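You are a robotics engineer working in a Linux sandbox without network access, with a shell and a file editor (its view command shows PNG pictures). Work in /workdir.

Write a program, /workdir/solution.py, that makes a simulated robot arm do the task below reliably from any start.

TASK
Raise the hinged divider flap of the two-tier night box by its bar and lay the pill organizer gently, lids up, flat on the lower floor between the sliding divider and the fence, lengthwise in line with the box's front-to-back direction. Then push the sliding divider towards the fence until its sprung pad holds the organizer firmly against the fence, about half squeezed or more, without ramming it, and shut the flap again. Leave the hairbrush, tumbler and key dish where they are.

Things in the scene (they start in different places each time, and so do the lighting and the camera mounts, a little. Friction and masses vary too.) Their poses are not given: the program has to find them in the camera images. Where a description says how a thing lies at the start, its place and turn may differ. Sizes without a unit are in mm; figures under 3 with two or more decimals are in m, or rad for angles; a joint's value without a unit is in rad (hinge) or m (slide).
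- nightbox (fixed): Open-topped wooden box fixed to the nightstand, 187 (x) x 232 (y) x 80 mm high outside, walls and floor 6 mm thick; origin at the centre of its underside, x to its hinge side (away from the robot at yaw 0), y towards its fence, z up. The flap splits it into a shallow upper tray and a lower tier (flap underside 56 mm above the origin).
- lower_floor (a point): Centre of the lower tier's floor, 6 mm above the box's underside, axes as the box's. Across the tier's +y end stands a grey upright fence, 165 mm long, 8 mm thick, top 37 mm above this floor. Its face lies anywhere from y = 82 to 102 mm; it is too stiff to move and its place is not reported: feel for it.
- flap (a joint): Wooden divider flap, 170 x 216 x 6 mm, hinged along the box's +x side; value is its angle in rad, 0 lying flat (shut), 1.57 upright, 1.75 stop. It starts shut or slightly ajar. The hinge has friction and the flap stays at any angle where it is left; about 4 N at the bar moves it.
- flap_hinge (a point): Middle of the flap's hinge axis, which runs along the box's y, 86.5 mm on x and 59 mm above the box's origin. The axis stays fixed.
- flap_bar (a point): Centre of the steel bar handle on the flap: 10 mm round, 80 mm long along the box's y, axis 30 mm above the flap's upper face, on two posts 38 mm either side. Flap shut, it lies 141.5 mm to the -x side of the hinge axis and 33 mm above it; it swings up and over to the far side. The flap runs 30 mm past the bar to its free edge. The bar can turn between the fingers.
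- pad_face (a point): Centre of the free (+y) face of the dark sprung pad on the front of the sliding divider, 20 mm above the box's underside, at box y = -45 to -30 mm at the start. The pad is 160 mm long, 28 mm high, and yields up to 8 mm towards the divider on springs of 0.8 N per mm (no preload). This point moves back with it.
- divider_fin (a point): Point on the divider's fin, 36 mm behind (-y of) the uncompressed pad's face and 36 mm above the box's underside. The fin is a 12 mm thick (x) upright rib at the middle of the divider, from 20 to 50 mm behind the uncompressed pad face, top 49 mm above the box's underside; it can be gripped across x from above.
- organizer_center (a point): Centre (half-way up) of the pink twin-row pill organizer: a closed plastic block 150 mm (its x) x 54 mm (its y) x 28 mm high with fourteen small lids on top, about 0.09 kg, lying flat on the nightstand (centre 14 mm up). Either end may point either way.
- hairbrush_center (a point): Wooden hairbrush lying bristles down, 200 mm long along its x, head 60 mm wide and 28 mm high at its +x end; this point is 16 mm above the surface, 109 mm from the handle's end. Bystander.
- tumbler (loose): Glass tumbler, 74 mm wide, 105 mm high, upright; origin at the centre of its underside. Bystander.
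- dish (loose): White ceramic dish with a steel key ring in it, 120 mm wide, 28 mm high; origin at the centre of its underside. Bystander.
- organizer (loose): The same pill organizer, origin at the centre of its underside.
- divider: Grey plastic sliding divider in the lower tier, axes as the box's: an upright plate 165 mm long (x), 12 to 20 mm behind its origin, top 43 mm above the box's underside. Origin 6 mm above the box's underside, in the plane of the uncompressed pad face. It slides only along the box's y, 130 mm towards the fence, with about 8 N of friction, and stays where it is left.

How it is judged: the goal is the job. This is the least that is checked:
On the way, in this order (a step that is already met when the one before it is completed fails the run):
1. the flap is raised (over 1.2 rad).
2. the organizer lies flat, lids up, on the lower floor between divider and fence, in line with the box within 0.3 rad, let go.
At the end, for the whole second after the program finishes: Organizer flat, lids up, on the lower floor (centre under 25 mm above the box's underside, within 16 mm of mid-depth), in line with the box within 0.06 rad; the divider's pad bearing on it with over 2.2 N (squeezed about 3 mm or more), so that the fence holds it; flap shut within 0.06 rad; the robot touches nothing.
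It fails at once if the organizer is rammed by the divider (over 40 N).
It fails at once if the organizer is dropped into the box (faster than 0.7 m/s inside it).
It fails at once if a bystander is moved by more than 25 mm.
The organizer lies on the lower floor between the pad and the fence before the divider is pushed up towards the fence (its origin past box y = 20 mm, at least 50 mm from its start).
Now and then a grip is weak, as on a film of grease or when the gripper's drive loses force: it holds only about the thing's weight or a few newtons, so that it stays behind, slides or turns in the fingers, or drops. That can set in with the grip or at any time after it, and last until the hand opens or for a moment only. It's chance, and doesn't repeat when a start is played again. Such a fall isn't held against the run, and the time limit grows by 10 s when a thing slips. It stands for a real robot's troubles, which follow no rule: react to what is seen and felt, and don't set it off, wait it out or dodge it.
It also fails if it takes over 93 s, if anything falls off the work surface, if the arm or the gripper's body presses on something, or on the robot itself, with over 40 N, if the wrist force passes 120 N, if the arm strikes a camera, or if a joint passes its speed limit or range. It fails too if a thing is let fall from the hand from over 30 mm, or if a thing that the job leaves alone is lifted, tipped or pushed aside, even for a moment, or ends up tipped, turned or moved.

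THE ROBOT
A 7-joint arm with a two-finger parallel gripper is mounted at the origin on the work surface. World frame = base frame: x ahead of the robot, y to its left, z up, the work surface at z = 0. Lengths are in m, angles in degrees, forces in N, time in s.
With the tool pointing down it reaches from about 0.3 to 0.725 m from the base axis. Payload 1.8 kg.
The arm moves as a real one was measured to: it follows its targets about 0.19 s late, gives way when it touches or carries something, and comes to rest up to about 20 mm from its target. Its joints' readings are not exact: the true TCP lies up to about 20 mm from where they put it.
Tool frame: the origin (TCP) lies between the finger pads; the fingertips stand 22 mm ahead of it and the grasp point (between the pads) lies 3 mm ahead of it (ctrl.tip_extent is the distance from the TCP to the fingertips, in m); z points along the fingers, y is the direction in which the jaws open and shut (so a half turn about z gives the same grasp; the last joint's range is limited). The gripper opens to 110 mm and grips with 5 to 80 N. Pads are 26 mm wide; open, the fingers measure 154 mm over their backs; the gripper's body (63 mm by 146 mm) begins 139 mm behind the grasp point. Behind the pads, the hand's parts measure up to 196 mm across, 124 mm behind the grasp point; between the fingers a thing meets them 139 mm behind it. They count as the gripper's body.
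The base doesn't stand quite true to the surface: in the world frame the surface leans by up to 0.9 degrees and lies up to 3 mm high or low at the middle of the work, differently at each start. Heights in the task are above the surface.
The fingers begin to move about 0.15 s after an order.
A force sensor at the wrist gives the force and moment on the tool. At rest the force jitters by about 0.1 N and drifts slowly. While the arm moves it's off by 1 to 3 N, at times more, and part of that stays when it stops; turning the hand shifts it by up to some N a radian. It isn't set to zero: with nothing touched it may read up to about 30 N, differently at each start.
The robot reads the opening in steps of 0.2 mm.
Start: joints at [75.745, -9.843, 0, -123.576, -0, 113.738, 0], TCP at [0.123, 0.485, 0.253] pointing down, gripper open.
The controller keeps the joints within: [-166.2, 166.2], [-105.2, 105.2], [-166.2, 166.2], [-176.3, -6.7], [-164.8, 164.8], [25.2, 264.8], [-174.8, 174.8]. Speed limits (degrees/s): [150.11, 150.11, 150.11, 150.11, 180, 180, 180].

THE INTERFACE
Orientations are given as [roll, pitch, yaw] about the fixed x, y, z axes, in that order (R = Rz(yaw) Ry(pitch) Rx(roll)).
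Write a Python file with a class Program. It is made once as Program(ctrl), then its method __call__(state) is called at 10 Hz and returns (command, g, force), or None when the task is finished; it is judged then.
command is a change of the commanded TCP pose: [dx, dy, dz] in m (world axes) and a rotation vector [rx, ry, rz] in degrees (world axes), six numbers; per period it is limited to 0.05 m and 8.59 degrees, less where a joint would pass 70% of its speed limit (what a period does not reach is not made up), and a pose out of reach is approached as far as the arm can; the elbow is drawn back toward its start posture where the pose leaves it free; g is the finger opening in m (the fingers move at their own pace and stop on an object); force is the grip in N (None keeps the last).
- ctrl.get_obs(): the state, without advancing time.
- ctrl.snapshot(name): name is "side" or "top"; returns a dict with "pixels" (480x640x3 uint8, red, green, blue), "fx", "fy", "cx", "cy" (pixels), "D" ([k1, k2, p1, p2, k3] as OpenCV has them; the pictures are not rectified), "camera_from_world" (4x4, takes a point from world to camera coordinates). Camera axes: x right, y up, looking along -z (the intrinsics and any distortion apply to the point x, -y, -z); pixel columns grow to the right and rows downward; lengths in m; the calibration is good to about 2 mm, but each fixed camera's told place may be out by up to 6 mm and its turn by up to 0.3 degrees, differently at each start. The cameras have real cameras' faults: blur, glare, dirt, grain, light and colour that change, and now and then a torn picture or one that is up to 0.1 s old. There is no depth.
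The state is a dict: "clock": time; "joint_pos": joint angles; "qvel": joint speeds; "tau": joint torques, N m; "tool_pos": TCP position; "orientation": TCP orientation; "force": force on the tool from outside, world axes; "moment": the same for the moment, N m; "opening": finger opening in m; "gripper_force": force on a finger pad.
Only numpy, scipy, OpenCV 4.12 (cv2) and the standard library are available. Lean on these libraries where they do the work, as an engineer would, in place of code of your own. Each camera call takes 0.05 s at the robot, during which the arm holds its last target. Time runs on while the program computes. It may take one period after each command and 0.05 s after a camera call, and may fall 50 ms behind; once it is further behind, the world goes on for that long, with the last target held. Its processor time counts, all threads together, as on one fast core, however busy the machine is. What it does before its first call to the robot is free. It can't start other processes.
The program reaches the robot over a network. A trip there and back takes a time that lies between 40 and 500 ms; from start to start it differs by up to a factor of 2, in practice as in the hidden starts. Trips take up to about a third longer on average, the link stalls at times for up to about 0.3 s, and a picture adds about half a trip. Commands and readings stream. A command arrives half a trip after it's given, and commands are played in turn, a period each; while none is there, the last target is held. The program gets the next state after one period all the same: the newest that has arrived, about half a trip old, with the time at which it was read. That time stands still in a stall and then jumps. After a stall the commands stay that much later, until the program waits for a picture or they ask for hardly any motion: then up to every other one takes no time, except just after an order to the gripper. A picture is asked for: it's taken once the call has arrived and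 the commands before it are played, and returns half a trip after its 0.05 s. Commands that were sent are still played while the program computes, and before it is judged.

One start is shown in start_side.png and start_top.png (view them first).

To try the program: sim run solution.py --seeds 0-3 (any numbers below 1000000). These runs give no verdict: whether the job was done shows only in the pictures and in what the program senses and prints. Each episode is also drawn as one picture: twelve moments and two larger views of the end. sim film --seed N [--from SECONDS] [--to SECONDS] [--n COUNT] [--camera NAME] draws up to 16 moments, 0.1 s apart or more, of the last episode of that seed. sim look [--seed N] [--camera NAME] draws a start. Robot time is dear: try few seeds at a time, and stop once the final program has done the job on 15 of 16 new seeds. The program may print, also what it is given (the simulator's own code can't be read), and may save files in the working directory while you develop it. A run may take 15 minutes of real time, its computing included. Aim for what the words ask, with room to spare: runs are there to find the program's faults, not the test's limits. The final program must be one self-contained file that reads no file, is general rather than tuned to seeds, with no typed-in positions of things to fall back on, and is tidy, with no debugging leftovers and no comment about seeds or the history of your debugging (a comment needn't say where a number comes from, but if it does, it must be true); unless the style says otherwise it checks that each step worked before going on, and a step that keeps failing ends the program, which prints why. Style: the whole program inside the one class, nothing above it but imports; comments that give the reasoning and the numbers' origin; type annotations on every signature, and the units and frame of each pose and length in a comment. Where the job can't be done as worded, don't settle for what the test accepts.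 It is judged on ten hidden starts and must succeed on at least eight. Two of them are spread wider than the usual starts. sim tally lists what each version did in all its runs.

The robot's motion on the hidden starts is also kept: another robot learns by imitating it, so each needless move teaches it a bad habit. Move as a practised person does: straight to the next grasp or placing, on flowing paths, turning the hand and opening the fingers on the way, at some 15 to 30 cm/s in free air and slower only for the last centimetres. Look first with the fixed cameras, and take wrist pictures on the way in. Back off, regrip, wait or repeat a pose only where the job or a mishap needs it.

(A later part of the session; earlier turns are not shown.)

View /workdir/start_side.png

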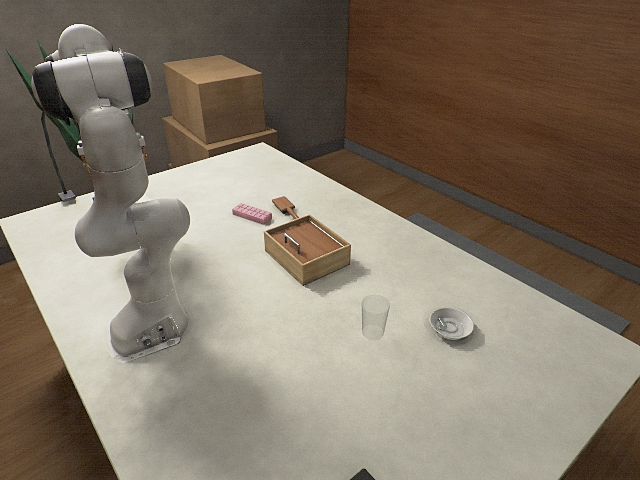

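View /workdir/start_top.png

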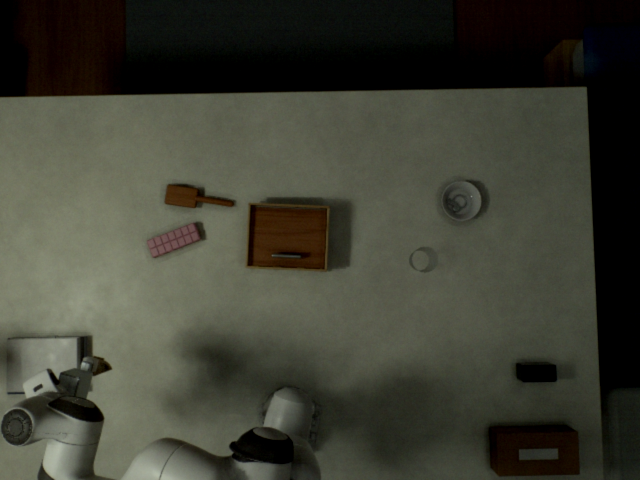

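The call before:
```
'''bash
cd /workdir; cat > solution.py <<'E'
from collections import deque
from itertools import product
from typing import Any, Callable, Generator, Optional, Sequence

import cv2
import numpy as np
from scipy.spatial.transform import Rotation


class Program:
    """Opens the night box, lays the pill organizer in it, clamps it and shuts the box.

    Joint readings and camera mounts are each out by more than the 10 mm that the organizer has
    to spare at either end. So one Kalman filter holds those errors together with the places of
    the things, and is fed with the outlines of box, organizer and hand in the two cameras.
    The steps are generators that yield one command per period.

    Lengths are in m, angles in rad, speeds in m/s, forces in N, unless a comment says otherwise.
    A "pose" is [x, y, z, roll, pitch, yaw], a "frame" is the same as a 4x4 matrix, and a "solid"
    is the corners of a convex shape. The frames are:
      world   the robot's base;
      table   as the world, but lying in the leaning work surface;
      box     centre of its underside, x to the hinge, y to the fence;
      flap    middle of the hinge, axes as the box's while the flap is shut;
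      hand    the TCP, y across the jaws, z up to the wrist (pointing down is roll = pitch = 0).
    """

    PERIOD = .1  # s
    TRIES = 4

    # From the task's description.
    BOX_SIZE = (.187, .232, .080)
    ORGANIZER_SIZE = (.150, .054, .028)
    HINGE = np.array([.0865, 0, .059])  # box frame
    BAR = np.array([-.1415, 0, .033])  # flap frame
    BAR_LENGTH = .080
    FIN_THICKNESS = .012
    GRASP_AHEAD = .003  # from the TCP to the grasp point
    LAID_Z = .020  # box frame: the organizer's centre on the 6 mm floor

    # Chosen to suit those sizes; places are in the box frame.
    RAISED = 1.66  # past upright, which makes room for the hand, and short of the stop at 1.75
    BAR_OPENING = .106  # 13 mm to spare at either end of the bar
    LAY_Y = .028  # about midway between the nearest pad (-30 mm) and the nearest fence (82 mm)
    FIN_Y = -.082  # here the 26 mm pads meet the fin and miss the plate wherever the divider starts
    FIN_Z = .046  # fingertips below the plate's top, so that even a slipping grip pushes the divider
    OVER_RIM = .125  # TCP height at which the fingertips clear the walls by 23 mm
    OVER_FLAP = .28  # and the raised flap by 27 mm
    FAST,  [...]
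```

```text
seed 4: ran (53.32 s, 0.78 s of it while the program computed)
  peaks (forces smoothed over 0.04 s; joint_speed as a share of its limit): {'wrist_N': 16.48, 'joint_speed': 0.44}
  printed:
       t=0.2 top wood share 1.00 sur 0.3 [0 0] [-6.1 -5.3 -1.4]
       t=0.2 top pink share 1.00 sur 0.2 [-3 -1] [-0.5 -0.1 -0. ]
       t=0.2 side wood share 0.96 sur 1.2 [0 1] [-0.6 -0.5  1.8]
       t=0.2 side pink share 1.00 sur 1.6 [0 0] [ 0.3  0.8 -0.5]
       t=0.2 top dark share 0.53 sur 0.6 [ 0 -2] [ 1.2 -3.3 -4.4]
       t=4.6 top dark share 0.95 sur 1.7 [-1  2] [-4.2  1.1 -2.2]
       t=4.6 side any share 0.78 sur 3.7 [-2  0] [-8.1  1.1 -0.3]
       t=13.5 top dark share 0.88 sur 2.2 [0 1] [-0.8  0.1 -0.5]
       t=13.5 side any share 0.80 sur 4.5 [-1  1] [-1.4  1.4 -1.8]
       t=18.8 side pink share 0.76 sur 1.5 [ 1 -1] [ 0. -0.  0.]
    The bar was missed or has slipped; looking for it.
       t=38.4 top dark share 1.00 sur 0.8 [0 0] [-0.  -0.1  0.1]
       t=38.4 side any share 0.76 sur 1.8 [0 0] [-0.1 -0.7  0.3]
    The bar was missed or has slipped; looking for it.
       t=44.3 top dark share 1.00 sur 1.5 [0 0] [-0.2 -0.1  0.2]
       t=44.3 side any share 0.68 sur 1.2 [0 0] [-0.1  0.4  0.4]
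    Done: the organizer is clamped and the flap is shut.
    [ 0.0034  0.0059 -0.0041 -0.0076  0.0114 -0.0261  0.0117 -0.0019 -0.0041  0.0067  0.6002 -0.1062 -0.21  ]
    /workdir/data/r_8481985.pkl
seed 4 drawn, picture: /workdir/pics/film_17_4.png
1 run
 2.54 -288.0  199.5  209.4 | -14   3   1   4 -15   3 |  -7.6  -2.4  -1.8 | 106.1 0 _reach_bar/_move
 2.74 -253.2  172.3  203.6 | -14   6  -1   1  -9  -0 |  -6.9  -0.9  -1.9 | 106.1 0 _reach_bar/_move
 2.94 -214.2  143.5  200.7 | -10   8   0 -12  -4  -2 |  -6.6   1.3  -1.7 | 106.1 0 _reach_bar/_move
 3.14 -176.8  110.9  197.2 |  -8   7   1 -27  -0  -2 |  -6.9  -0.2  -1.1 | 106.1 0 _reach_bar/_move
 3.34 -144.2   82.7  193.4 | -11  10   2 -13   6 -14 |  -5.3  -1.8  -1.8 | 106.1 0 _reach_bar/_move
 3.54 -110.8   54.5  189.4 | -12  11   2  11  11 -12 |  -6.0  -1.4  -2.1 | 106.1 0 _reach_bar/_move
 3.74  -81.2   26.8  184.6 |  -6   5  -0  11  10 -10 |  -5.4  -2.3  -2.0 | 106.1 0 _reach_bar/_move
 3.94  -64.1   10.8  180.8 |  -6   4  -2   2   9  -3 |  -6.8  -2.0  -2.7 | 106.1 0 _reach_bar/_move
 3.97  -62.3    9.3  180.5 | -10   8  -1   1   8  11 |  -6.2  -2.4  -2.9 | 106.1 0 _reach_bar/_move
 4.69  -64.1    6.6  177.5 |   0  -0  -0   0   0  -0 |  -0.0   0.8   0.5 | 106.1 0 _swing/_descend/_move
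 4.89  -62.7    6.0  176.8 |  -1   0   4   0   1  -3 |  -0.1   1.5   1.4 | 106.1 0 _swing/_descend/_move
 5.09  -57.7    3.3  165.9 |  -1   0   5  -1   0 -13 |  -0.7   2.0   0.9 | 106.1 0 _swing/_descend/_move
 5.29  -53.4    0.5  147.9 |  -1  -1   2  -3   1 -15 |  -0.2   1.0   1.2 | 106.1 0 _swing/_descend/_move
 5.48  -51.5   -0.5  131.1 |  -1  -1   1  -4   2 -11 |   0.4   0.3   0.1 | 106.1 0 _swing/_descend/_move
 5.69  -51.5   -0.2  115.0 |  -1  -0  -2  -3   2  -6 |   0.3   0.6   0.6 | 106.1 0 _swing/_descend/_move
 5.89  -51.5    0.1  108.4 |  -1   0  -5  -3   4  -2 |  -0.2   0.6   0.2 | 106.1 0 _swing/_descend/_move
 6.09  -50.7    0.3  108.3 |  -1   0  -4  -0   2  -0 |  -0.0   0.9   0.5 | 106.1 0 _swing/_descend/_move
 6.29  -50.3    0.5  108.1 |  -0   0  -4   2   1  -0 |  -0.3   0.6   0.8 | 106.1 0 _swing/_descend/_move
 6.49  -50.3    0.9  107.8 |  -0   1  -4   5   1  -1 |   0.2   0.1   0.1 | 106.1 0 _swing/_close
 6.69  -50.5   -3.6  107.3 |  -1  -4  -4  -4   2   4 |   0.2  12.3  -2.1 | 80.4 40 _swing/_close
 6.89  -50.6   -2.9  107.2 |  -1  -3  -4   3   2   5 |  -0.2  -2.4   0.2 | 80.4 40 _swing/_move
 7.09  -49.9   -2.9  108.9 |  -2  -3  -9   2   3   6 |  -1.2  -2.6  -5.4 | 80.4 40 _swing/_move
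 7.28  -45.2   -3.2  123.1 |  -8  -3 -13   2  14   7 |  -1.4  -2.1  -6.1 | 80.4 40 _swing/_move
 7.49  -32.2   -3.6  149.3 | -12  -4  -9   4  14   6 |  -2.3  -2.1  -6.0 | 80.4 40 _swing/_move
 7.69  -14.4   -4.1  172.2 | -15  -4  -5   4  10   5 |  -3.0  -0.8  -4.6 | 80.4 40 _swing/_move
 7.89    5.1   -4.5  189.1 | -20  -5  -3   1  14   5 |  -4.5  -0.3  -3.4 | 80.4 40 _swing/_move
 8.09   30.1   -4.8  203.4 | -23  -5   2  -4  16   5 |  -6.4  -2.0  -0.9 | 80.4 40 _swing/_move
 8.29   61.1   -5.0  213.0 | -20  -5   7  -6  12   4 |  -5.6  -0.3   3.7 | 80.4 40 _swing/_move
 8.49   91.8   -5.1  215.3 | -16  -5  11  -6   1   4 |  -5.7   0.4   3.4 | 80.2 40 _swing/_move
 8.69  117.3   -5.1  212.0 |  -8  -5  11  -6 -14   4 |  -2.6   0.1   3.1 | 80.2 40 _swing/_move
 8.89  126.1   -5.1  210.0 |  -4  -5  10  -5 -16   3 |  -5.8   0.0   4.4 | 80.2 45 _swing/_move
 9.09  126.2   -5.0  210.0 |  -5  -5  10  -2 -14   3 |  -6.0  -0.2   3.3 | 80.2 45 _swing/_move
 9.29  127.0   -5.0  209.8 |  -5  -5  10  -1  -9   2 |  -6.0  -0.0   2.8 | 80.2 45 _swing/_move
 9.49  128.7   -5.0  209.4 |   1  -0  -0   0   4  -0 |  -6.3   0.3   3.2 | 80.2 46 _swing/_release
 9.69  129.1   -5.0  209.2 |   1   0  -0   3   6  -1 |  -3.7  -1.2   1.5 | 80.9 29 _swing/_release
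 9.89  132.5   -3.7  210.1 |   5   1   0   8  -4   2 |  -0.3  -0.3   0.3 | 105.4 0 _stow/_pick/_travel/_move
10.09  133.4   -2.7  211.4 |   5   2  -5  10  -7   3 |  -0.4  -0.1  -1.1 | 106.1 0 _stow/_pick/_travel/_move
10.29  134.8   -1.8  229.7 |   6   3 -12  10  -8   6 |  -0.2  -0.2  -2.0 | 106.1 0 _stow/_pick/_travel/_move
10.49  129.5    3.3  270.6 |  10  -7   1  -1 -14  39 |  -0.1  -2.4   0.8 | 106.1 0 _stow/_pick/_travel/_move
10.69  114.5   35.3  289.1 |  15  -2  12 -10 -26  45 |  -0.2  -1.3   1.4 | 105.4 0 _stow/_pick/_travel/_move
10.89   91.0   73.5  282.3 |  14   7   3 -18 -17  48 |  -0.8   0.6  -0.1 | 80.6 0 _stow/_pick/_travel/_move
11.09   62.6  102.1  276.1 |   8   5  -3 -29   0  48 |   0.3   0.6   0.3 | 79.9 0 _stow/_pick/_travel/_move
11.29   36.2  125.6  272.6 |   4  -1   3 -35   2  44 |   0.2   0.3   0.2 | 79.9 0 _stow/_pick/_travel/_move
11.49   11.8  146.1  254.1 |  -1  -7   9 -41  -5  35 |   1.3   1.0  -0.1 | 79.9 0 _stow/_pick/_travel/_move
11.69   -6.6  166.9  218.2 |  -1 -10   5 -30  -5  28 |   0.1   0.5  -0.1 | 79.9 0 _stow/_pick/_travel/_move
11.89  -24.2  189.3  179.7 |  -1 -11  -0 -20  -9  26 |  -1.3  -1.1   1.2 | 79.9 0 _stow/_pick/_travel/_move
12.09  -44.2  214.4  146.9 |  -3  -9   0  -8 -16  26 |   0.9  -0.1   0.9 | 79.9 0 _stow/_pick/_travel/_move
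12.28  -63.7  238.1  116.7 |  -6  -8   2  -2 -20  27 |  -0.4   0.6  -0.3 | 79.9 0 _stow/_pick/_travel/_move
12.49  -77.9  257.8   89.0 | -10  -2  -5   0 -21   9 |  -0.5  -0.4  -1.3 | 79.9 0 _stow/_pick/_travel/_move
12.69  -80.7  265.2   78.7 |  -8  -1  -6   1 -16   1 |   0.4   0.8  -0.3 | 79.9 0 _stow/_pick/_travel/_move
12.89  -80.1  267.4   78.2 |  -6  -0  -5   2  -9  -1 |   0.2   0.5  -0.1 | 79.9 0 _stow/_pick/_travel/_move
13.09  -79.9  268.8   78.4 |  -5   1  -4   3  -4  -3 |   0.2   0.1  -0.0 | 79.9 0 _stow/_pick/_travel/_move
13.29  -79.2  271.1   78.4 |   0   0   0   0   0  -0 |   0.3  -0.3   0.1 | 79.9 0 _stow/_pick/_descend/_move
13.85  -78.5  270.9   78.8 |   0   0   2   1   1  -1 |   0.1   0.1  -0.1 | 79.9 0 _stow/_pick/_descend/_move
14.05  -76.4  268.9   75.9 |   0  -1   9   1   2   3 |  -0.2   0.3   0.9 | 79.9 0 _stow/_pick/_descend/_move
14.24  -72.6  264.8   62.1 |   3  -4  10  -2   0   9 |   0.5  -0.7   0.2 | 79.9 0 _stow/_pick/_descend/_move
14.45  -71.9  264.3   41.7 |   3  -4   5  -5  -2   9 |   0.8  -1.3   0.6 | 79.9 0 _stow/_pick/_descend/_move
14.65  -72.4  266.0   28.4 |   2  -3  -1  -6  -2  12 |   0.2   0.1  -0.4 | 79.9 0 _stow/_pick/_descend/_move
14.85  -72.2  267.7   26.8 |   2  -1  -1  -4  -0  14 |  -0.0  -0.5   0.3 | 79.9 0 _stow/_pick/_close
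15.05  -71.7  268.9   27.0 |   3   0  -0  -2   2  15 |   1.4   0.3   1.6 | 52.8 20 _stow/_pick/_close
15.25  -71.6  269.1   27.0 |   3   1  -0  -1   2  15 |   0.1  -0.4   0.1 | 51.8 40 _stow/_carry/_move
15.45  -71.6  269.1   27.1 |   3   1  -1  -1   2  15 |   0.0  -0.4  -0.4 | 51.8 40 _stow/_carry/_move
15.65  -70.0  270.3   34.7 |   5   2  -8   5   6  13 |   0.1   0.3  -1.8 | 51.8 40 _stow/_carry/_move
15.85  -70.9  271.1   65.0 |   4   3 -12   5   7   5 |  -0.4  -0.7  -1.7 | 51.8 40 _stow/_carry/_move
16.05  -70.6  271.6  114.5 |   3  10  -0   8   8 -50 |  -1.6  -0.6  -0.9 | 51.8 40 _stow/_carry/_move
16.25  -69.7  260.8  143.6 |  -0  12  16  15   9 -64 |  -1.7   0.1   1.3 | 51.8 40 _stow/_carry/_move
16.45  -66.7  235.8  139.1 |  -2   2   8   4   6 -64 |  -0.0   0.5  -0.6 | 51.8 40 _stow/_carry/_move
16.65  -64.2  213.1  132.5 |  -4  -6   1  -8  11 -62 |   1.2  -0.3  -1.3 | 51.8 40 _stow/_carry/_move
16.85  -59.1  197.4  131.3 |  -4  -6  -1  -6  16 -59 |  -0.8   0.7  -0.1 | 51.8 40 _stow/_carry/_move
17.05  -53.7  183.1  131.2 |  -3  -5  -1   2  19 -57 |   0.5   1.2   0.0 | 51.8 40 _stow/_carry/_move
17.25  -46.6  162.9  131.1 |  -4   3  -0  10  19 -36 |  -0.1   0.3  -0.5 | 51.8 40 _stow/_carry/_move
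17.45  -35.4  124.5  130.9 |  -5   7   2  24  20 -18 |  -0.3   0.0  -1.8 | 51.8 40 _stow/_carry/_move
17.65  -23.9   75.8  127.8 |  -7   2   1  36  19 -29 |   0.6  -1.7  -0.1 | 51.8 40 _stow/_carry/_move
17.85  -12.3   41.1  121.6 |  -4  -3  -3  32  17 -33 |  -0.5  -1.5  -0.6 | 51.8 40 _stow/_carry/_move
18.04   -4.3   32.8  118.8 |   1   1  -6  31  15 -26 |  -0.1  -1.2  -0.3 | 51.8 40 _stow/_carry/_move
18.25   -1.5   33.4  119.9 |   3   4  -4  31  10 -18 |  -0.4  -0.5  -1.0 | 51.8 40 _stow/_carry/_move
18.45   -0.2   33.1  120.7 |   4   5  -4  24   7  -9 |  -0.7  -0.2  -0.5 | 51.8 40 _stow/_carry/_move
18.65    0.5   31.1  120.8 |   0   0   0   0   0  -0 |   0.0   0.4   0.2 | 51.8 40 _stow/_lay/_move
18.97    0.9   29.9  120.8 |   1  -1   1  -4  -1   5 |   0.4   0.0   0.6 | 51.8 40 _stow/_lay/_move
19.16    0.1   26.6  115.6 |   4  -2   6 -22  -7  12 |   1.3   0.5   0.5 | 51.8 40 _stow/_lay/_move
19.37   -7.7   27.8  100.2 |  -3  -0   6 -27  -6   8 |  -0.3   0.1   0.6 | 51.8 40 _stow/_lay/_move
19.56  -11.1   27.7   84.7 |  -6  -0   8 -27  -5   7 |   0.2   0.3   0.2 | 51.8 40 _stow/_lay/_move
19.77  -10.9   27.4   67.5 |  -6  -1   6 -27  -4   7 |  -0.6   0.5  -0.2 | 51.8 40 _stow/_lay/_move
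19.97   -9.7   26.0   53.8 |  -4  -2   4 -22  -3  -2 |   0.1   0.0  -0.2 | 51.8 40 _stow/_lay/_move
20.17   -9.0   24.8   44.7 |  -4  -3   3 -15  -2 -15 |   0.8   0.4   0.8 | 51.8 40 _stow/_lay/_move
20.37   -8.6   24.6   38.9 |  -3  -3   4  -9  -1 -24 |   0.4  -0.0   0.1 | 51.8 40 _stow/_lay/_move
20.57   -8.4   25.9   34.1 |  -3  -2   4  -4  -1 -27 |   0.6  -0.1  -0.0 | 51.8 40 _stow/_lay/_move
20.77   -7.9   26.8   32.3 |   0   0   0  -0  -0  -0 |  -0.5  -0.2   3.5 | 51.8 40 _stow/_lay/_release/_relax
20.97   -7.4   26.9   32.4 |   0   0   0   1  -1   7 |   0.1   0.2   2.6 | 51.8 40 _stow/_lay/_release
21.17   -7.4   26.6   32.6 |   0  -0   0 -21  -5   7 |  -0.5   0.4   1.3 | 67.2 0 _clamp/_move
21.37   -7.9   27.5   32.3 |  -0   1  -2 -23  -6   8 |   0.0   0.6   0.4 | 69.8 0 _clamp/_move
21.57   -5.3   26.5   44.7 |   3  -0  -4 -22 -16   5 |  -0.6   0.2   0.4 | 70.1 0 _clamp/_move
21.77   -5.6   25.7   77.5 |   3  -0  -6 -22 -15  13 |   0.2   0.8  -0.4 | 70.1 0 _clamp/_move
21.97   -4.4   22.8  123.6 |   3   5  10 -12 -15  45 |  -0.1   0.0   3.8 | 70.1 0 _clamp/_move
22.17   -5.6    9.1  141.9 |   1   5  20  -5 -15  47 |   0.7   1.6   1.8 | 44.4 0 _clamp/_move
22.37   -8.1   -9.2  136.8 |  -3   1  13 -10  -5  45 |   2.7   1.3   0.3 | 36.2 0 _clamp/_move
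22.57  -10.3  -26.6  129.0 |  -6  -1   4 -18   2  44 |   1.1   0.3  -0.1 | 36.0 0 _clamp/_move
22.77   -9.4  -41.6  124.8 |  -7  -1  -0 -21   1  44 |  -0.8   0.4   2.3 | 36.0 0 _clamp/_move
22.97   -6.1  -55.8  123.9 |  -5  -1  -1 -19  -4  41 |   1.0   0.0   0.4 | 36.0 0 _clamp/_move
23.17   -3.2  -68.5  123.3 |  -3  -0   2 -14  -7  14 |   0.7   1.2   1.5 | 36.0 0 _clamp/_move
23.37    0.1  -83.3  114.1 |   0  -5   1  -6  -3   5 |  -0.1  -0.8  -0.9 | 36.0 0 _clamp/_descend/_move
23.57    1.0  -92.8  104.7 |   1 -12  -5  -5  -4   3 |   0.1  -1.3  -0.9 | 36.0 0 _clamp/_descend/_move
23.77    2.0  -89.3   97.6 |   2  -8  -0   0  -2  10 |   0.1  -0.7   0.4 | 36.0 0 _clamp/_descend/_move
23.97    1.0  -84.4   81.4 |   1  -2  -0   3   0  16 |  -0.2  -1.0  -0.8 | 36.0 0 _clamp/_descend/_move
24.17   -0.5  -81.6   62.3 |  -1   0  -3   1   1  19 |   0.2   0.4  -0.6 | 36.0 0 _clamp/_descend/_move
24.37   -1.5  -80.7   45.9 |  -1   1  -6  -1   1  20 |  -0.4  -0.3  -0.7 | 36.0 0 _clamp/_descend/_move
24.57   -1.7  -80.9   38.8 |  -2   1  -9  -2   2  14 |  -0.2  -0.2  -0.8 | 36.0 0 _clamp/_descend/_move
24.77   -1.1  -80.9   38.7 |  -1   1  -8   0   4   5 |   0.2  -0.4  -0.1 | 36.0 0 _clamp/_descend/_move
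24.97   -1.0  -80.5   38.6 |  -1   2  -7   1   6  -1 |  -0.4  -0.8  -0.5 | 36.0 0 _clamp/_descend/_move
25.17   -0.8  -80.0   38.6 |  -1   2  -7   1   8  -5 |  -0.2   0.2   0.1 | 36.0 0 _clamp/_close
25.37   -2.6  -79.6   39.4 |  -3   2  -7  -5  10  -6 |  -1.4   1.2  -0.7 | 10.1 42 _clamp/_close
25.57   -2.4  -79.6   39.6 |  -2   2  -6  -4  10  -5 |  -0.7  -0.0  -2.3 | 9.8 40 _clamp/_move
25.77   -2.4  -79.4   39.7 |  -2  -2  -6  -5   1 -16 |  -0.7  -2.6  -2.6 | 10.1 40 _clamp/_move
25.97   -2.3  -78.9   39.9 |  -2 -12  -6  -7 -20 -21 |  -0.4  -5.9  -3.8 | 10.1 40 _clamp/_move
26.17   -2.2  -77.6   40.0 |  -2 -22  -6  -7 -34 -15 |  -1.3  -7.9  -3.7 | 10.1 40 _clamp/_move
26.37   -2.1  -68.6   40.0 |  -2 -25  -6  -6 -33  -6 |  -2.5  -7.9  -3.9 | 9.8 40 _clamp/_move
26.57   -2.1  -57.1   39.9 |  -2 -25  -6  -2 -28   0 |  -1.1  -8.5  -2.3 | 9.8 40 _clamp/_move
26.77   -2.2  -46.5   39.8 |  -2 -26  -6   2 -23   4 |   0.0  -8.0  -2.5 | 9.8 40 _clamp/_move
26.97   -2.1  -36.9   39.8 |  -2 -26  -6   4 -19   6 |  -0.4  -7.8  -1.1 | 10.1 40 _clamp/_move
27.17   -2.1  -30.5   39.8 |  -2 -26  -6   5 -15   6 |  -0.6  -7.4  -0.6 | 10.1 40 _clamp/_move
27.37   -2.1  -25.3   39.7 |  -2 -27  -6   5  -9   5 |  -0.5  -7.6  -0.6 | 10.1 40 _clamp/_move
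27.57   -2.1  -18.7   39.7 |  -2 -25  -6   5  -5   4 |   0.0  -8.5  -1.1 | 10.1 40 _clamp/_move
27.77   -2.1  -11.1   39.7 |  -2 -22  -6   5  -2   3 |   1.0  -8.6  -3.0 | 10.1 40 _clamp/_move
27.97   -2.1   -3.6   39.8 |  -2 -20  -6   6  -1   1 |   1.8  -8.1  -4.0 | 10.1 40 _clamp/_move
28.17   -2.1    3.3   39.7 |  -2 -18  -6   7  -0   0 |   2.1  -9.0  -3.9 | 10.1 40 _clamp/_move
28.37   -2.2    6.0   39.7 |  -2 -20  -6   7  -0  -2 |   2.7 -11.8  -1.9 | 10.1 40 _clamp/_move
28.57   -2.2    8.4   39.7 |  -2 -23  -6   7  -0  -4 |   1.2 -13.5   0.1 | 10.1 40 _clamp/_move
28.77   -2.0   10.2   39.7 |   0   0   0   0  -1  -1 |  -1.0 -16.5   1.8 | 10.1 40 _clamp/_release
28.97   -1.9    9.2   39.7 |   0  -1   0   1  -9 -13 |  -2.9  -2.4   2.0 | 10.1 40 _clamp/_release
29.17   -1.9    9.2   39.8 |   0  -1   0   1 -12 -16 |  -2.6  -2.7   0.2 | 10.8 17 _clamp/_release
29.37   -1.3   11.8   40.4 |   1   2   1   3 -12 -24 |   0.3  -0.0   0.1 | 29.5 0 _shut/_travel/_move
29.57    0.8   13.3   43.6 |   3   3  -3   8 -11 -23 |  -0.2  -0.6  -1.2 | 30.0 0 _shut/_travel/_move
29.77    4.4   13.4   62.7 |   7   4  -9  10 -11 -25 |   0.8  -0.9  -0.5 | 30.0 0 _shut/_travel/_move
29.97    6.2   11.4  105.4 |   9   2  -9   8 -11 -24 |   0.8   0.2   0.0 | 30.0 0 _shut/_travel/_move
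30.17    4.9    3.1  156.0 |   7  -6   2   9 -10 -27 |   0.3  -1.1   1.5 | 30.0 0 _shut/_travel/_move
30.37    0.5    0.4  195.7 |   3  -9   4   6  -4 -25 |  -0.4   1.7  -1.8 | 59.0 0 _shut/_travel/_move
30.57   -2.7    3.9  231.0 |  -1  -6   2   3   6 -23 |   0.5  -0.6   0.5 | 104.9 0 _shut/_travel/_move
30.77   -0.9    8.1  266.2 |  -6  -1   5   5  16 -27 |  -0.1  -0.5   2.2 | 106.1 0 _shut/_travel/_move
30.97   14.2   12.4  287.1 | -14   5  12  17  26 -27 |  -1.1   1.0   0.1 | 106.1 0 _shut/_travel/_move
31.17   45.5   13.2  285.6 | -13   8   7  23  31 -27 |   0.3   0.8   1.6 | 106.1 0 _shut/_travel/_move
31.37   79.1    9.1  275.8 | -11   6  -4  17  37 -27 |  -0.5   0.1  -0.6 | 106.1 0 _shut/_travel/_move
31.57  111.0    4.0  270.3 |  -6   3  -9  16  28 -14 |  -0.1   0.1  -0.3 | 106.1 0 _shut/_travel/_move
31.77  128.0   -1.0  263.0 |   1  -1  -8  13  12   5 |  -0.1  -1.0  -0.6 | 106.1 0 _shut/_swing/_descend/_move
31.97  132.9   -1.5  258.1 |   3  -2  -5   9   6   3 |   0.1  -1.0  -0.1 | 106.1 0 _shut/_swing/_descend/_move
32.17  136.4   -1.7  249.8 |   4  -2   2   8  -2   1 |  -0.0  -0.1  -0.1 | 106.1 0 _shut/_swing/_descend/_move
32.37  137.9   -0.5  232.0 |   3  -0  -0   6  -2   4 |   0.9  -0.8   0.3 | 106.1 0 _shut/_swing/_descend/_move
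32.57  138.3    1.5  213.5 |   1   1  -2   5  -1   7 |  -0.0  -1.3  -0.4 | 106.1 0 _shut/_swing/_descend/_move
32.77  138.4    1.7  197.7 |  -0   2  -5   3   1   8 |   0.4  -0.2  -0.1 | 106.1 0 _shut/_swing/_descend/_move
32.97  138.1    0.6  191.2 |  -1   1  -7  -0   3   8 |  -0.4  -1.0  -0.6 | 106.1 0 _shut/_swing/_descend/_move
33.17  138.7   -0.5  191.4 |  -1  -0  -6  -3   1   7 |   0.1  -0.4  -0.5 | 106.1 0 _shut/_swing/_descend/_move
33.37  138.8   -1.2  191.4 |  -1  -1  -6  -5   0   7 |   0.3  -0.6  -0.4 | 106.1 0 _shut/_swing/_descend/_move
33.57  138.8   -1.6  191.3 |  -1  -2  -6  -7   0   7 |   0.0   0.3  -0.1 | 106.1 0 _shut/_swing/_close
33.77  139.4   -2.3  192.2 |   0  -2  -5  -9  -1   7 |  -0.3  -1.4  -1.3 | 79.4 43 _shut/_swing/_close
33.97  139.5   -2.4  192.2 |   0  -2  -5 -10  -1   7 |  -0.7   0.3  -1.0 | 79.4 40 _shut/_swing/_move
34.17  138.8   -2.4  192.6 |   5  -2  -7 -10  -9   7 |   2.1   0.5  -5.9 | 79.4 40 _shut/_swing/_move
34.37  125.5   -2.4  196.3 |  12  -2  -8  -7 -10   3 |   2.0  -0.4  -8.3 | 79.4 40 _shut/_swing/_move
34.57  103.4   -2.5  199.5 |  15  -2  -7  -1 -14  -3 |   3.0  -0.2  -6.6 | 79.4 40 _shut/_swing/_move
34.77   79.4   -2.5  199.2 |  19  -2  -4   5 -16  -9 |   3.3  -0.1  -6.0 | 79.4 40 _shut/_swing/_move
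34.97   55.7   -2.5  195.0 |  23  -2  -0   9 -18 -12 |   5.0  -1.7  -2.6 | 79.4 40 _shut/_swing/_move
35.17   29.5   -2.4  185.5 |  22  -2   4  10 -20 -13 |   3.4  -0.3   0.0 | 79.4 40 _shut/_swing/_move
35.37    3.3   -2.4  169.2 |  18  -2   6  11 -15 -13 |   2.4   0.4   0.6 | 79.7 41 _shut/_swing/_move
35.57  -16.5   -2.1  150.2 |  17  -2   9  10 -16 -12 |   3.6  -0.1   3.8 | 79.9 47 _shut/_swing/_move
35.77  -30.3   -1.9  130.1 |  16  -2  14  10 -21 -11 |   3.1  -0.5   7.0 | 79.9 53 _shut/_swing/_move
35.97  -39.7   -1.8  107.8 |  13  -2  12   8 -22  -8 |   4.8  -2.5   5.2 | 79.9 55 _shut/_swing/_move
36.17  -42.2   -1.9   95.7 |  12  -2   9   6 -15  -6 |   5.1  -1.1   4.9 | 79.4 53 _shut/_swing/_move
36.37  -42.3   -2.5   89.6 |  12  -3   9   5 -11  -5 |   8.7   3.8   1.0 | 76.3 46 _shut/_swing/_move
36.57  -39.9   -4.1   85.1 |   0  -0   1  -0   2  -0 |   4.0  -1.1  11.2 | 68.2 8 _shut/_swing/_release
36.77  -38.6   -5.1   86.7 |   2  -1   2  -0  -2  -8 |   1.0   0.3   0.1 | 68.6 0 _shut/_swing/_release
36.97  -39.0   -5.5   86.4 |   1  -2   2  -0  -2 -13 |   0.1   0.5   0.8 | 104.6 0 _shut/_swing/_move
37.17  -38.7   -5.4   86.9 |   1  -2   1  -0  -3 -14 |  -0.1  -0.1  -0.9 | 106.1 0 _shut/_swing/_move
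37.27  -37.9   -5.5   90.2 |   2  -2 -11  -0  -7 -14 |  -0.7   0.2  -0.8 | 106.1 0 _shut/_swing/_move
37.57  -37.4   -5.9  119.6 |   3  -2 -11  -1 -17 -14 |  -0.4   0.5   0.9 | 106.1 0 _shut/_swing/_move
37.77  -39.4   -6.2  133.9 |   1  -2 -15  -2 -11 -15 |   1.3   0.6  -0.6 | 106.1 0 _shut/_swing/_move
37.97  -41.6   -5.8  169.1 |   0   0   0   0   0   0 |   0.4  -0.1  -0.1 | 106.1 0 _shut/_swing/_move
38.76  -42.0   -5.7  169.0 |  -1  -0  -2  -0   1  -0 |   0.1  -0.0  -0.2 | 106.1 0 _shut/_swing/_move
38.96  -41.7   -5.5  174.2 |  -7  -1  -9  -1   5   2 |  -0.7  -0.5  -1.1 | 106.1 0 _shut/_swing/_move
39.16  -31.2   -3.5  197.1 | -10  -1 -13  -1   7   2 |  -0.5   0.2  -0.9 | 106.1 0 _shut/_swing/_move
39.36  -14.0   -0.4  229.3 |  -5   1  -4   1  -1   4 |  -0.5   0.5   1.4 | 106.1 0 _shut/_swing/_move
39.56   -4.0    1.0  243.2 |   0   1  -0   3  -3   6 |   0.5  -0.2   1.0 | 106.1 0 _shut/_swing/_move
39.76   -1.2    1.2  241.1 |   2   1  -5   3   2   6 |  -0.5   0.6  -0.9 | 106.1 0 _shut/_swing/_descend/_move
39.96   -1.6    1.2  236.9 |   1   1  -4   2   8   6 |  -0.3   0.1   0.3 | 106.1 0 _shut/_swing/_descend/_move
40.16   -2.4    1.3  225.9 |   0   1  -1   2  13   6 |  -0.3  -0.2  -0.1 | 106.1 0 _shut/_swing/_descend/_move
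40.36   -2.7    1.5  208.1 |   0   1  -3   3  12   6 |  -0.0   0.4   0.4 | 106.1 0 _shut/_swing/_descend/_move
40.56   -3.4    1.5  192.6 |  -1   1  -2   3   9   6 |   0.4   0.0  -0.7 | 106.1 0 _shut/_swing/_descend/_move
40.76   -3.8    1.0  178.4 |  -1   1  -3   3   4   5 |   0.1   0.4  -0.5 | 106.1 0 _shut/_swing/_descend/_move
40.96   -4.9    0.4  169.1 |  -2   0  -9   3   3   4 |   0.1   0.5  -1.1 | 106.1 0 _shut/_swing/_descend/_move
41.16   -4.2    0.1  168.7 |  -1   0  -8   3   0   3 |  -0.5   0.3  -0.4 | 106.1 0 _shut/_swing/_descend/_move
41.36   -3.9    0.0  168.7 |  -1   0  -8   3  -1   3 |  -0.4   0.2  -0.6 | 106.1 0 _shut/_swing/_descend/_move
41.56   -3.9    0.0  168.7 |  -1   0  -8   3  -1   3 |   0.1   0.0  -0.0 | 106.1 0 _shut/_swing/_close
41.76   -2.9    0.1  169.8 |  -0   0  -7   3  -3   3 |  -0.3   0.2   0.3 | 91.7 0 _shut/_swing/_close
41.96   -0.4    0.1  172.6 |   2   0  -4   3  -9   3 |  -0.5  -0.0   0.5 | 68.4 0 _shut/_swing/_close
42.16    1.6    0.3  175.2 |   1   0   1   0  -2   0 |  -0.1  -0.2   0.3 | 67.9 0 _shut/_swing/_release
42.36    1.9    0.3  175.8 |   1   0   2   0  -4   0 |  -0.2   0.2   0.4 | 67.9 0 _shut/_swing/_release
42.56    1.3   -0.0  175.0 |   1  -0   1  -0  -2  -0 |   0.2   0.1   0.2 | 103.0 0 _shut/_swing/_move
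42.76    1.3   -0.1  175.0 |   1  -0  -1  -0  -2  -0 |   0.3   0.0   0.3 | 105.8 0 _shut/_swing/_move
42.96    3.5   -0.0  179.5 |   3  -0 -11   0  -8  -0 |  -0.4  -0.2  -1.3 | 106.1 0 _shut/_swing/_move
43.16    5.4   -0.2  206.6 |   5  -0 -12  -0 -12  -1 |   0.3   0.3  -0.7 | 106.1 0 _shut/_swing/_move
43.36    5.0   -0.6  242.0 |   5  -0   4  -0 -17  -1 |   0.1  -0.8   1.3 | 106.1 0 _shut/_swing/_move
43.56    2.7   -0.8  255.4 |   2  -1  12  -0 -16  -1 |   0.4   0.0   1.2 | 106.1 0 _shut/_swing/_move
43.76   -0.2   -0.9  254.7 |  -0  -1  10  -1  -7  -1 |   0.6   0.2  -0.3 | 106.1 0 _shut/_swing/_move
43.96   -1.9   -0.9  254.2 |  -2  -1   9  -1  -2  -1 |   0.5   0.2  -0.0 | 106.1 0 _shut/_swing/_move
44.77   -3.0   -0.4  250.1 |  -0   0  -1  -0   2   0 |   0.0   0.2   0.3 | 106.1 0 _shut/_swing/_move
44.97   -4.8   -0.3  246.2 |   1   0  -0  -0   6   0 |   0.2   0.0   0.1 | 106.1 0 _shut/_swing/_move
45.17   -9.6    0.3  228.2 |   7   1  -0   0   9   2 |   0.6   0.3   0.2 | 106.1 0 _shut/_swing/_move
45.37  -23.6    1.5  195.3 |  11   2  -4   1  11   2 |   0.5   0.1   1.2 | 106.1 0 _shut/_swing/_move
45.57  -44.7    3.0  166.0 |   3   3 -11   1  16  -9 |   0.4  -0.1  -1.9 | 106.1 0 _shut/_swing/_move
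45.77  -58.1    3.3  157.1 |  -5   3 -11   1  12 -15 |  -0.3   0.1  -0.6 | 106.1 0 _shut/_swing/_move
45.97  -62.8    2.9  160.7 |  -8   3  -5   2   1 -15 |  -0.4   0.3   0.4 | 106.1 0 _shut/_swing/_move
46.17  -63.6    2.3  163.5 |  -9   2  -2   2  -6 -16 |  -0.7  -0.1  -0.1 | 106.1 0 _shut/_swing/_move
46.37  -63.1    1.5  163.8 |  -8   2  -1   2  -7 -18 |   0.1   0.0   0.3 | 106.1 0 _shut/_swing/_descend/_move
46.57  -63.1    1.1  163.8 |  -8   1   0   2  -7 -18 |   0.3   0.0  -0.1 | 106.1 0 _shut/_swing/_descend/_move
46.77  -62.1    1.0  158.2 |  -7   1   5   2  -5 -19 |   0.4   0.7   1.0 | 106.1 0 _shut/_swing/_descend/_move
46.97  -58.4    0.6  139.9 |  -3   1   2   0   1 -18 |   1.5   0.2   0.1 | 106.1 0 _shut/_swing/_descend/_move
47.17  -54.8    0.0  121.0 |   0   0  -1  -2   5 -13 |   0.3  -0.2   0.2 | 106.1 0 _shut/_swing/_descend/_move
47.37  -51.7   -0.5  105.0 |   3  -0  -0  -3   4  -7 |   0.2   0.1   0.5 | 106.1 0 _shut/_swing/_descend/_move
47.57  -51.8   -0.8   92.7 |   3  -1  -5  -3   5  -2 |  -0.3   0.4  -0.7 | 106.1 0 _shut/_swing/_descend/_move
47.77  -52.2   -0.8   90.5 |   3  -1  -5  -3   4   1 |   0.5  -0.0   0.1 | 106.1 0 _shut/_swing/_descend/_move
47.97  -51.6   -0.7   90.6 |   3  -1  -5  -3   2   2 |   0.6   0.3   0.2 | 106.1 0 _shut/_swing/_descend/_move
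48.17  -51.6   -0.7   90.6 |   3  -1  -4  -3   2   3 |   0.1  -0.0  -0.2 | 106.1 0 _shut/_swing/_close
48.37  -51.6   -0.7   90.8 |   3  -1  -4  -3   1   3 |   0.1   0.2   0.0 | 105.4 0 _shut/_swing/_close
48.57  -51.9   -2.4   91.2 |   3  -2  -4  -6  -1   5 |   1.2  -0.4  -1.8 | 80.4 40 _shut/_swing/_move
48.77  -51.9   -2.4   91.2 |   3  -2  -3  -6  -2   5 |   1.4  -0.0  -2.0 | 80.4 40 _shut/_swing/_move
48.97  -51.9   -2.4   91.2 |   3  -2  -0  -6  -2   5 |   0.8  -0.2  -0.3 | 80.4 40 _shut/_swing/_move
49.17  -51.9   -2.4   91.0 |   3  -2   4  -6  -2   5 |  -0.3  -0.0   2.8 | 80.4 40 _shut/_swing/_move
49.37  -52.0   -2.4   90.9 |   3  -2   9  -6  -3   5 |  -1.2  -0.2   6.3 | 80.4 40 _shut/_swing/_move
49.57  -52.0   -2.4   90.8 |   3  -2  13  -6  -5   5 |  -1.3  -0.4   9.4 | 80.4 40 _shut/_swing/_move
49.77  -52.2   -2.4   90.7 |  -0  -0  -0   0  -2  -0 |  -1.9   0.3  12.9 | 80.4 40 _shut/_swing/_release
49.97  -52.0   -2.4   91.0 |   0   0   0   0  -4   0 |  -0.2   0.3   3.1 | 81.1 23 _shut/_swing/_release
50.17  -52.1   -2.4   91.0 |   0  -0   0   0  -4   2 |   0.0  -0.1   0.2 | 105.4 0 _shut/_move
50.37  -51.2   -2.4   93.5 |   1  -0  -4  -0  -8   2 |  -0.5   0.2  -1.5 | 106.1 0 _shut/_move
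50.57  -49.0   -2.7  114.2 |   4  -1  -8  -2 -10   3 |   0.7  -0.0  -1.3 | 106.1 0 _shut/_move
50.77  -48.2   -3.2  154.8 |   6  -3  -2  -5 -10   4 |   0.6  -0.7   0.3 | 106.1 0 _shut/_move
50.97  -50.2   -3.8  188.5 |   5  -4  12  -7 -15   4 |   0.1  -0.0   0.5 | 106.1 0 _shut/_move
51.17  -53.8   -3.7  196.0 |   1  -4  13  -6 -11   4 |   0.6   0.5   0.2 | 106.1 0 _shut/_move
51.37  -56.2   -2.5  195.3 |  -1  -2  11  -4  -3   3 |  -0.1   0.1   0.4 | 106.1 0 _shut/_move
51.57  -57.0   -1.1  195.1 |  -2  -1  10  -1  -1   3 |   0.1  -0.3   0.2 | 106.1 0 _shut/_move
```

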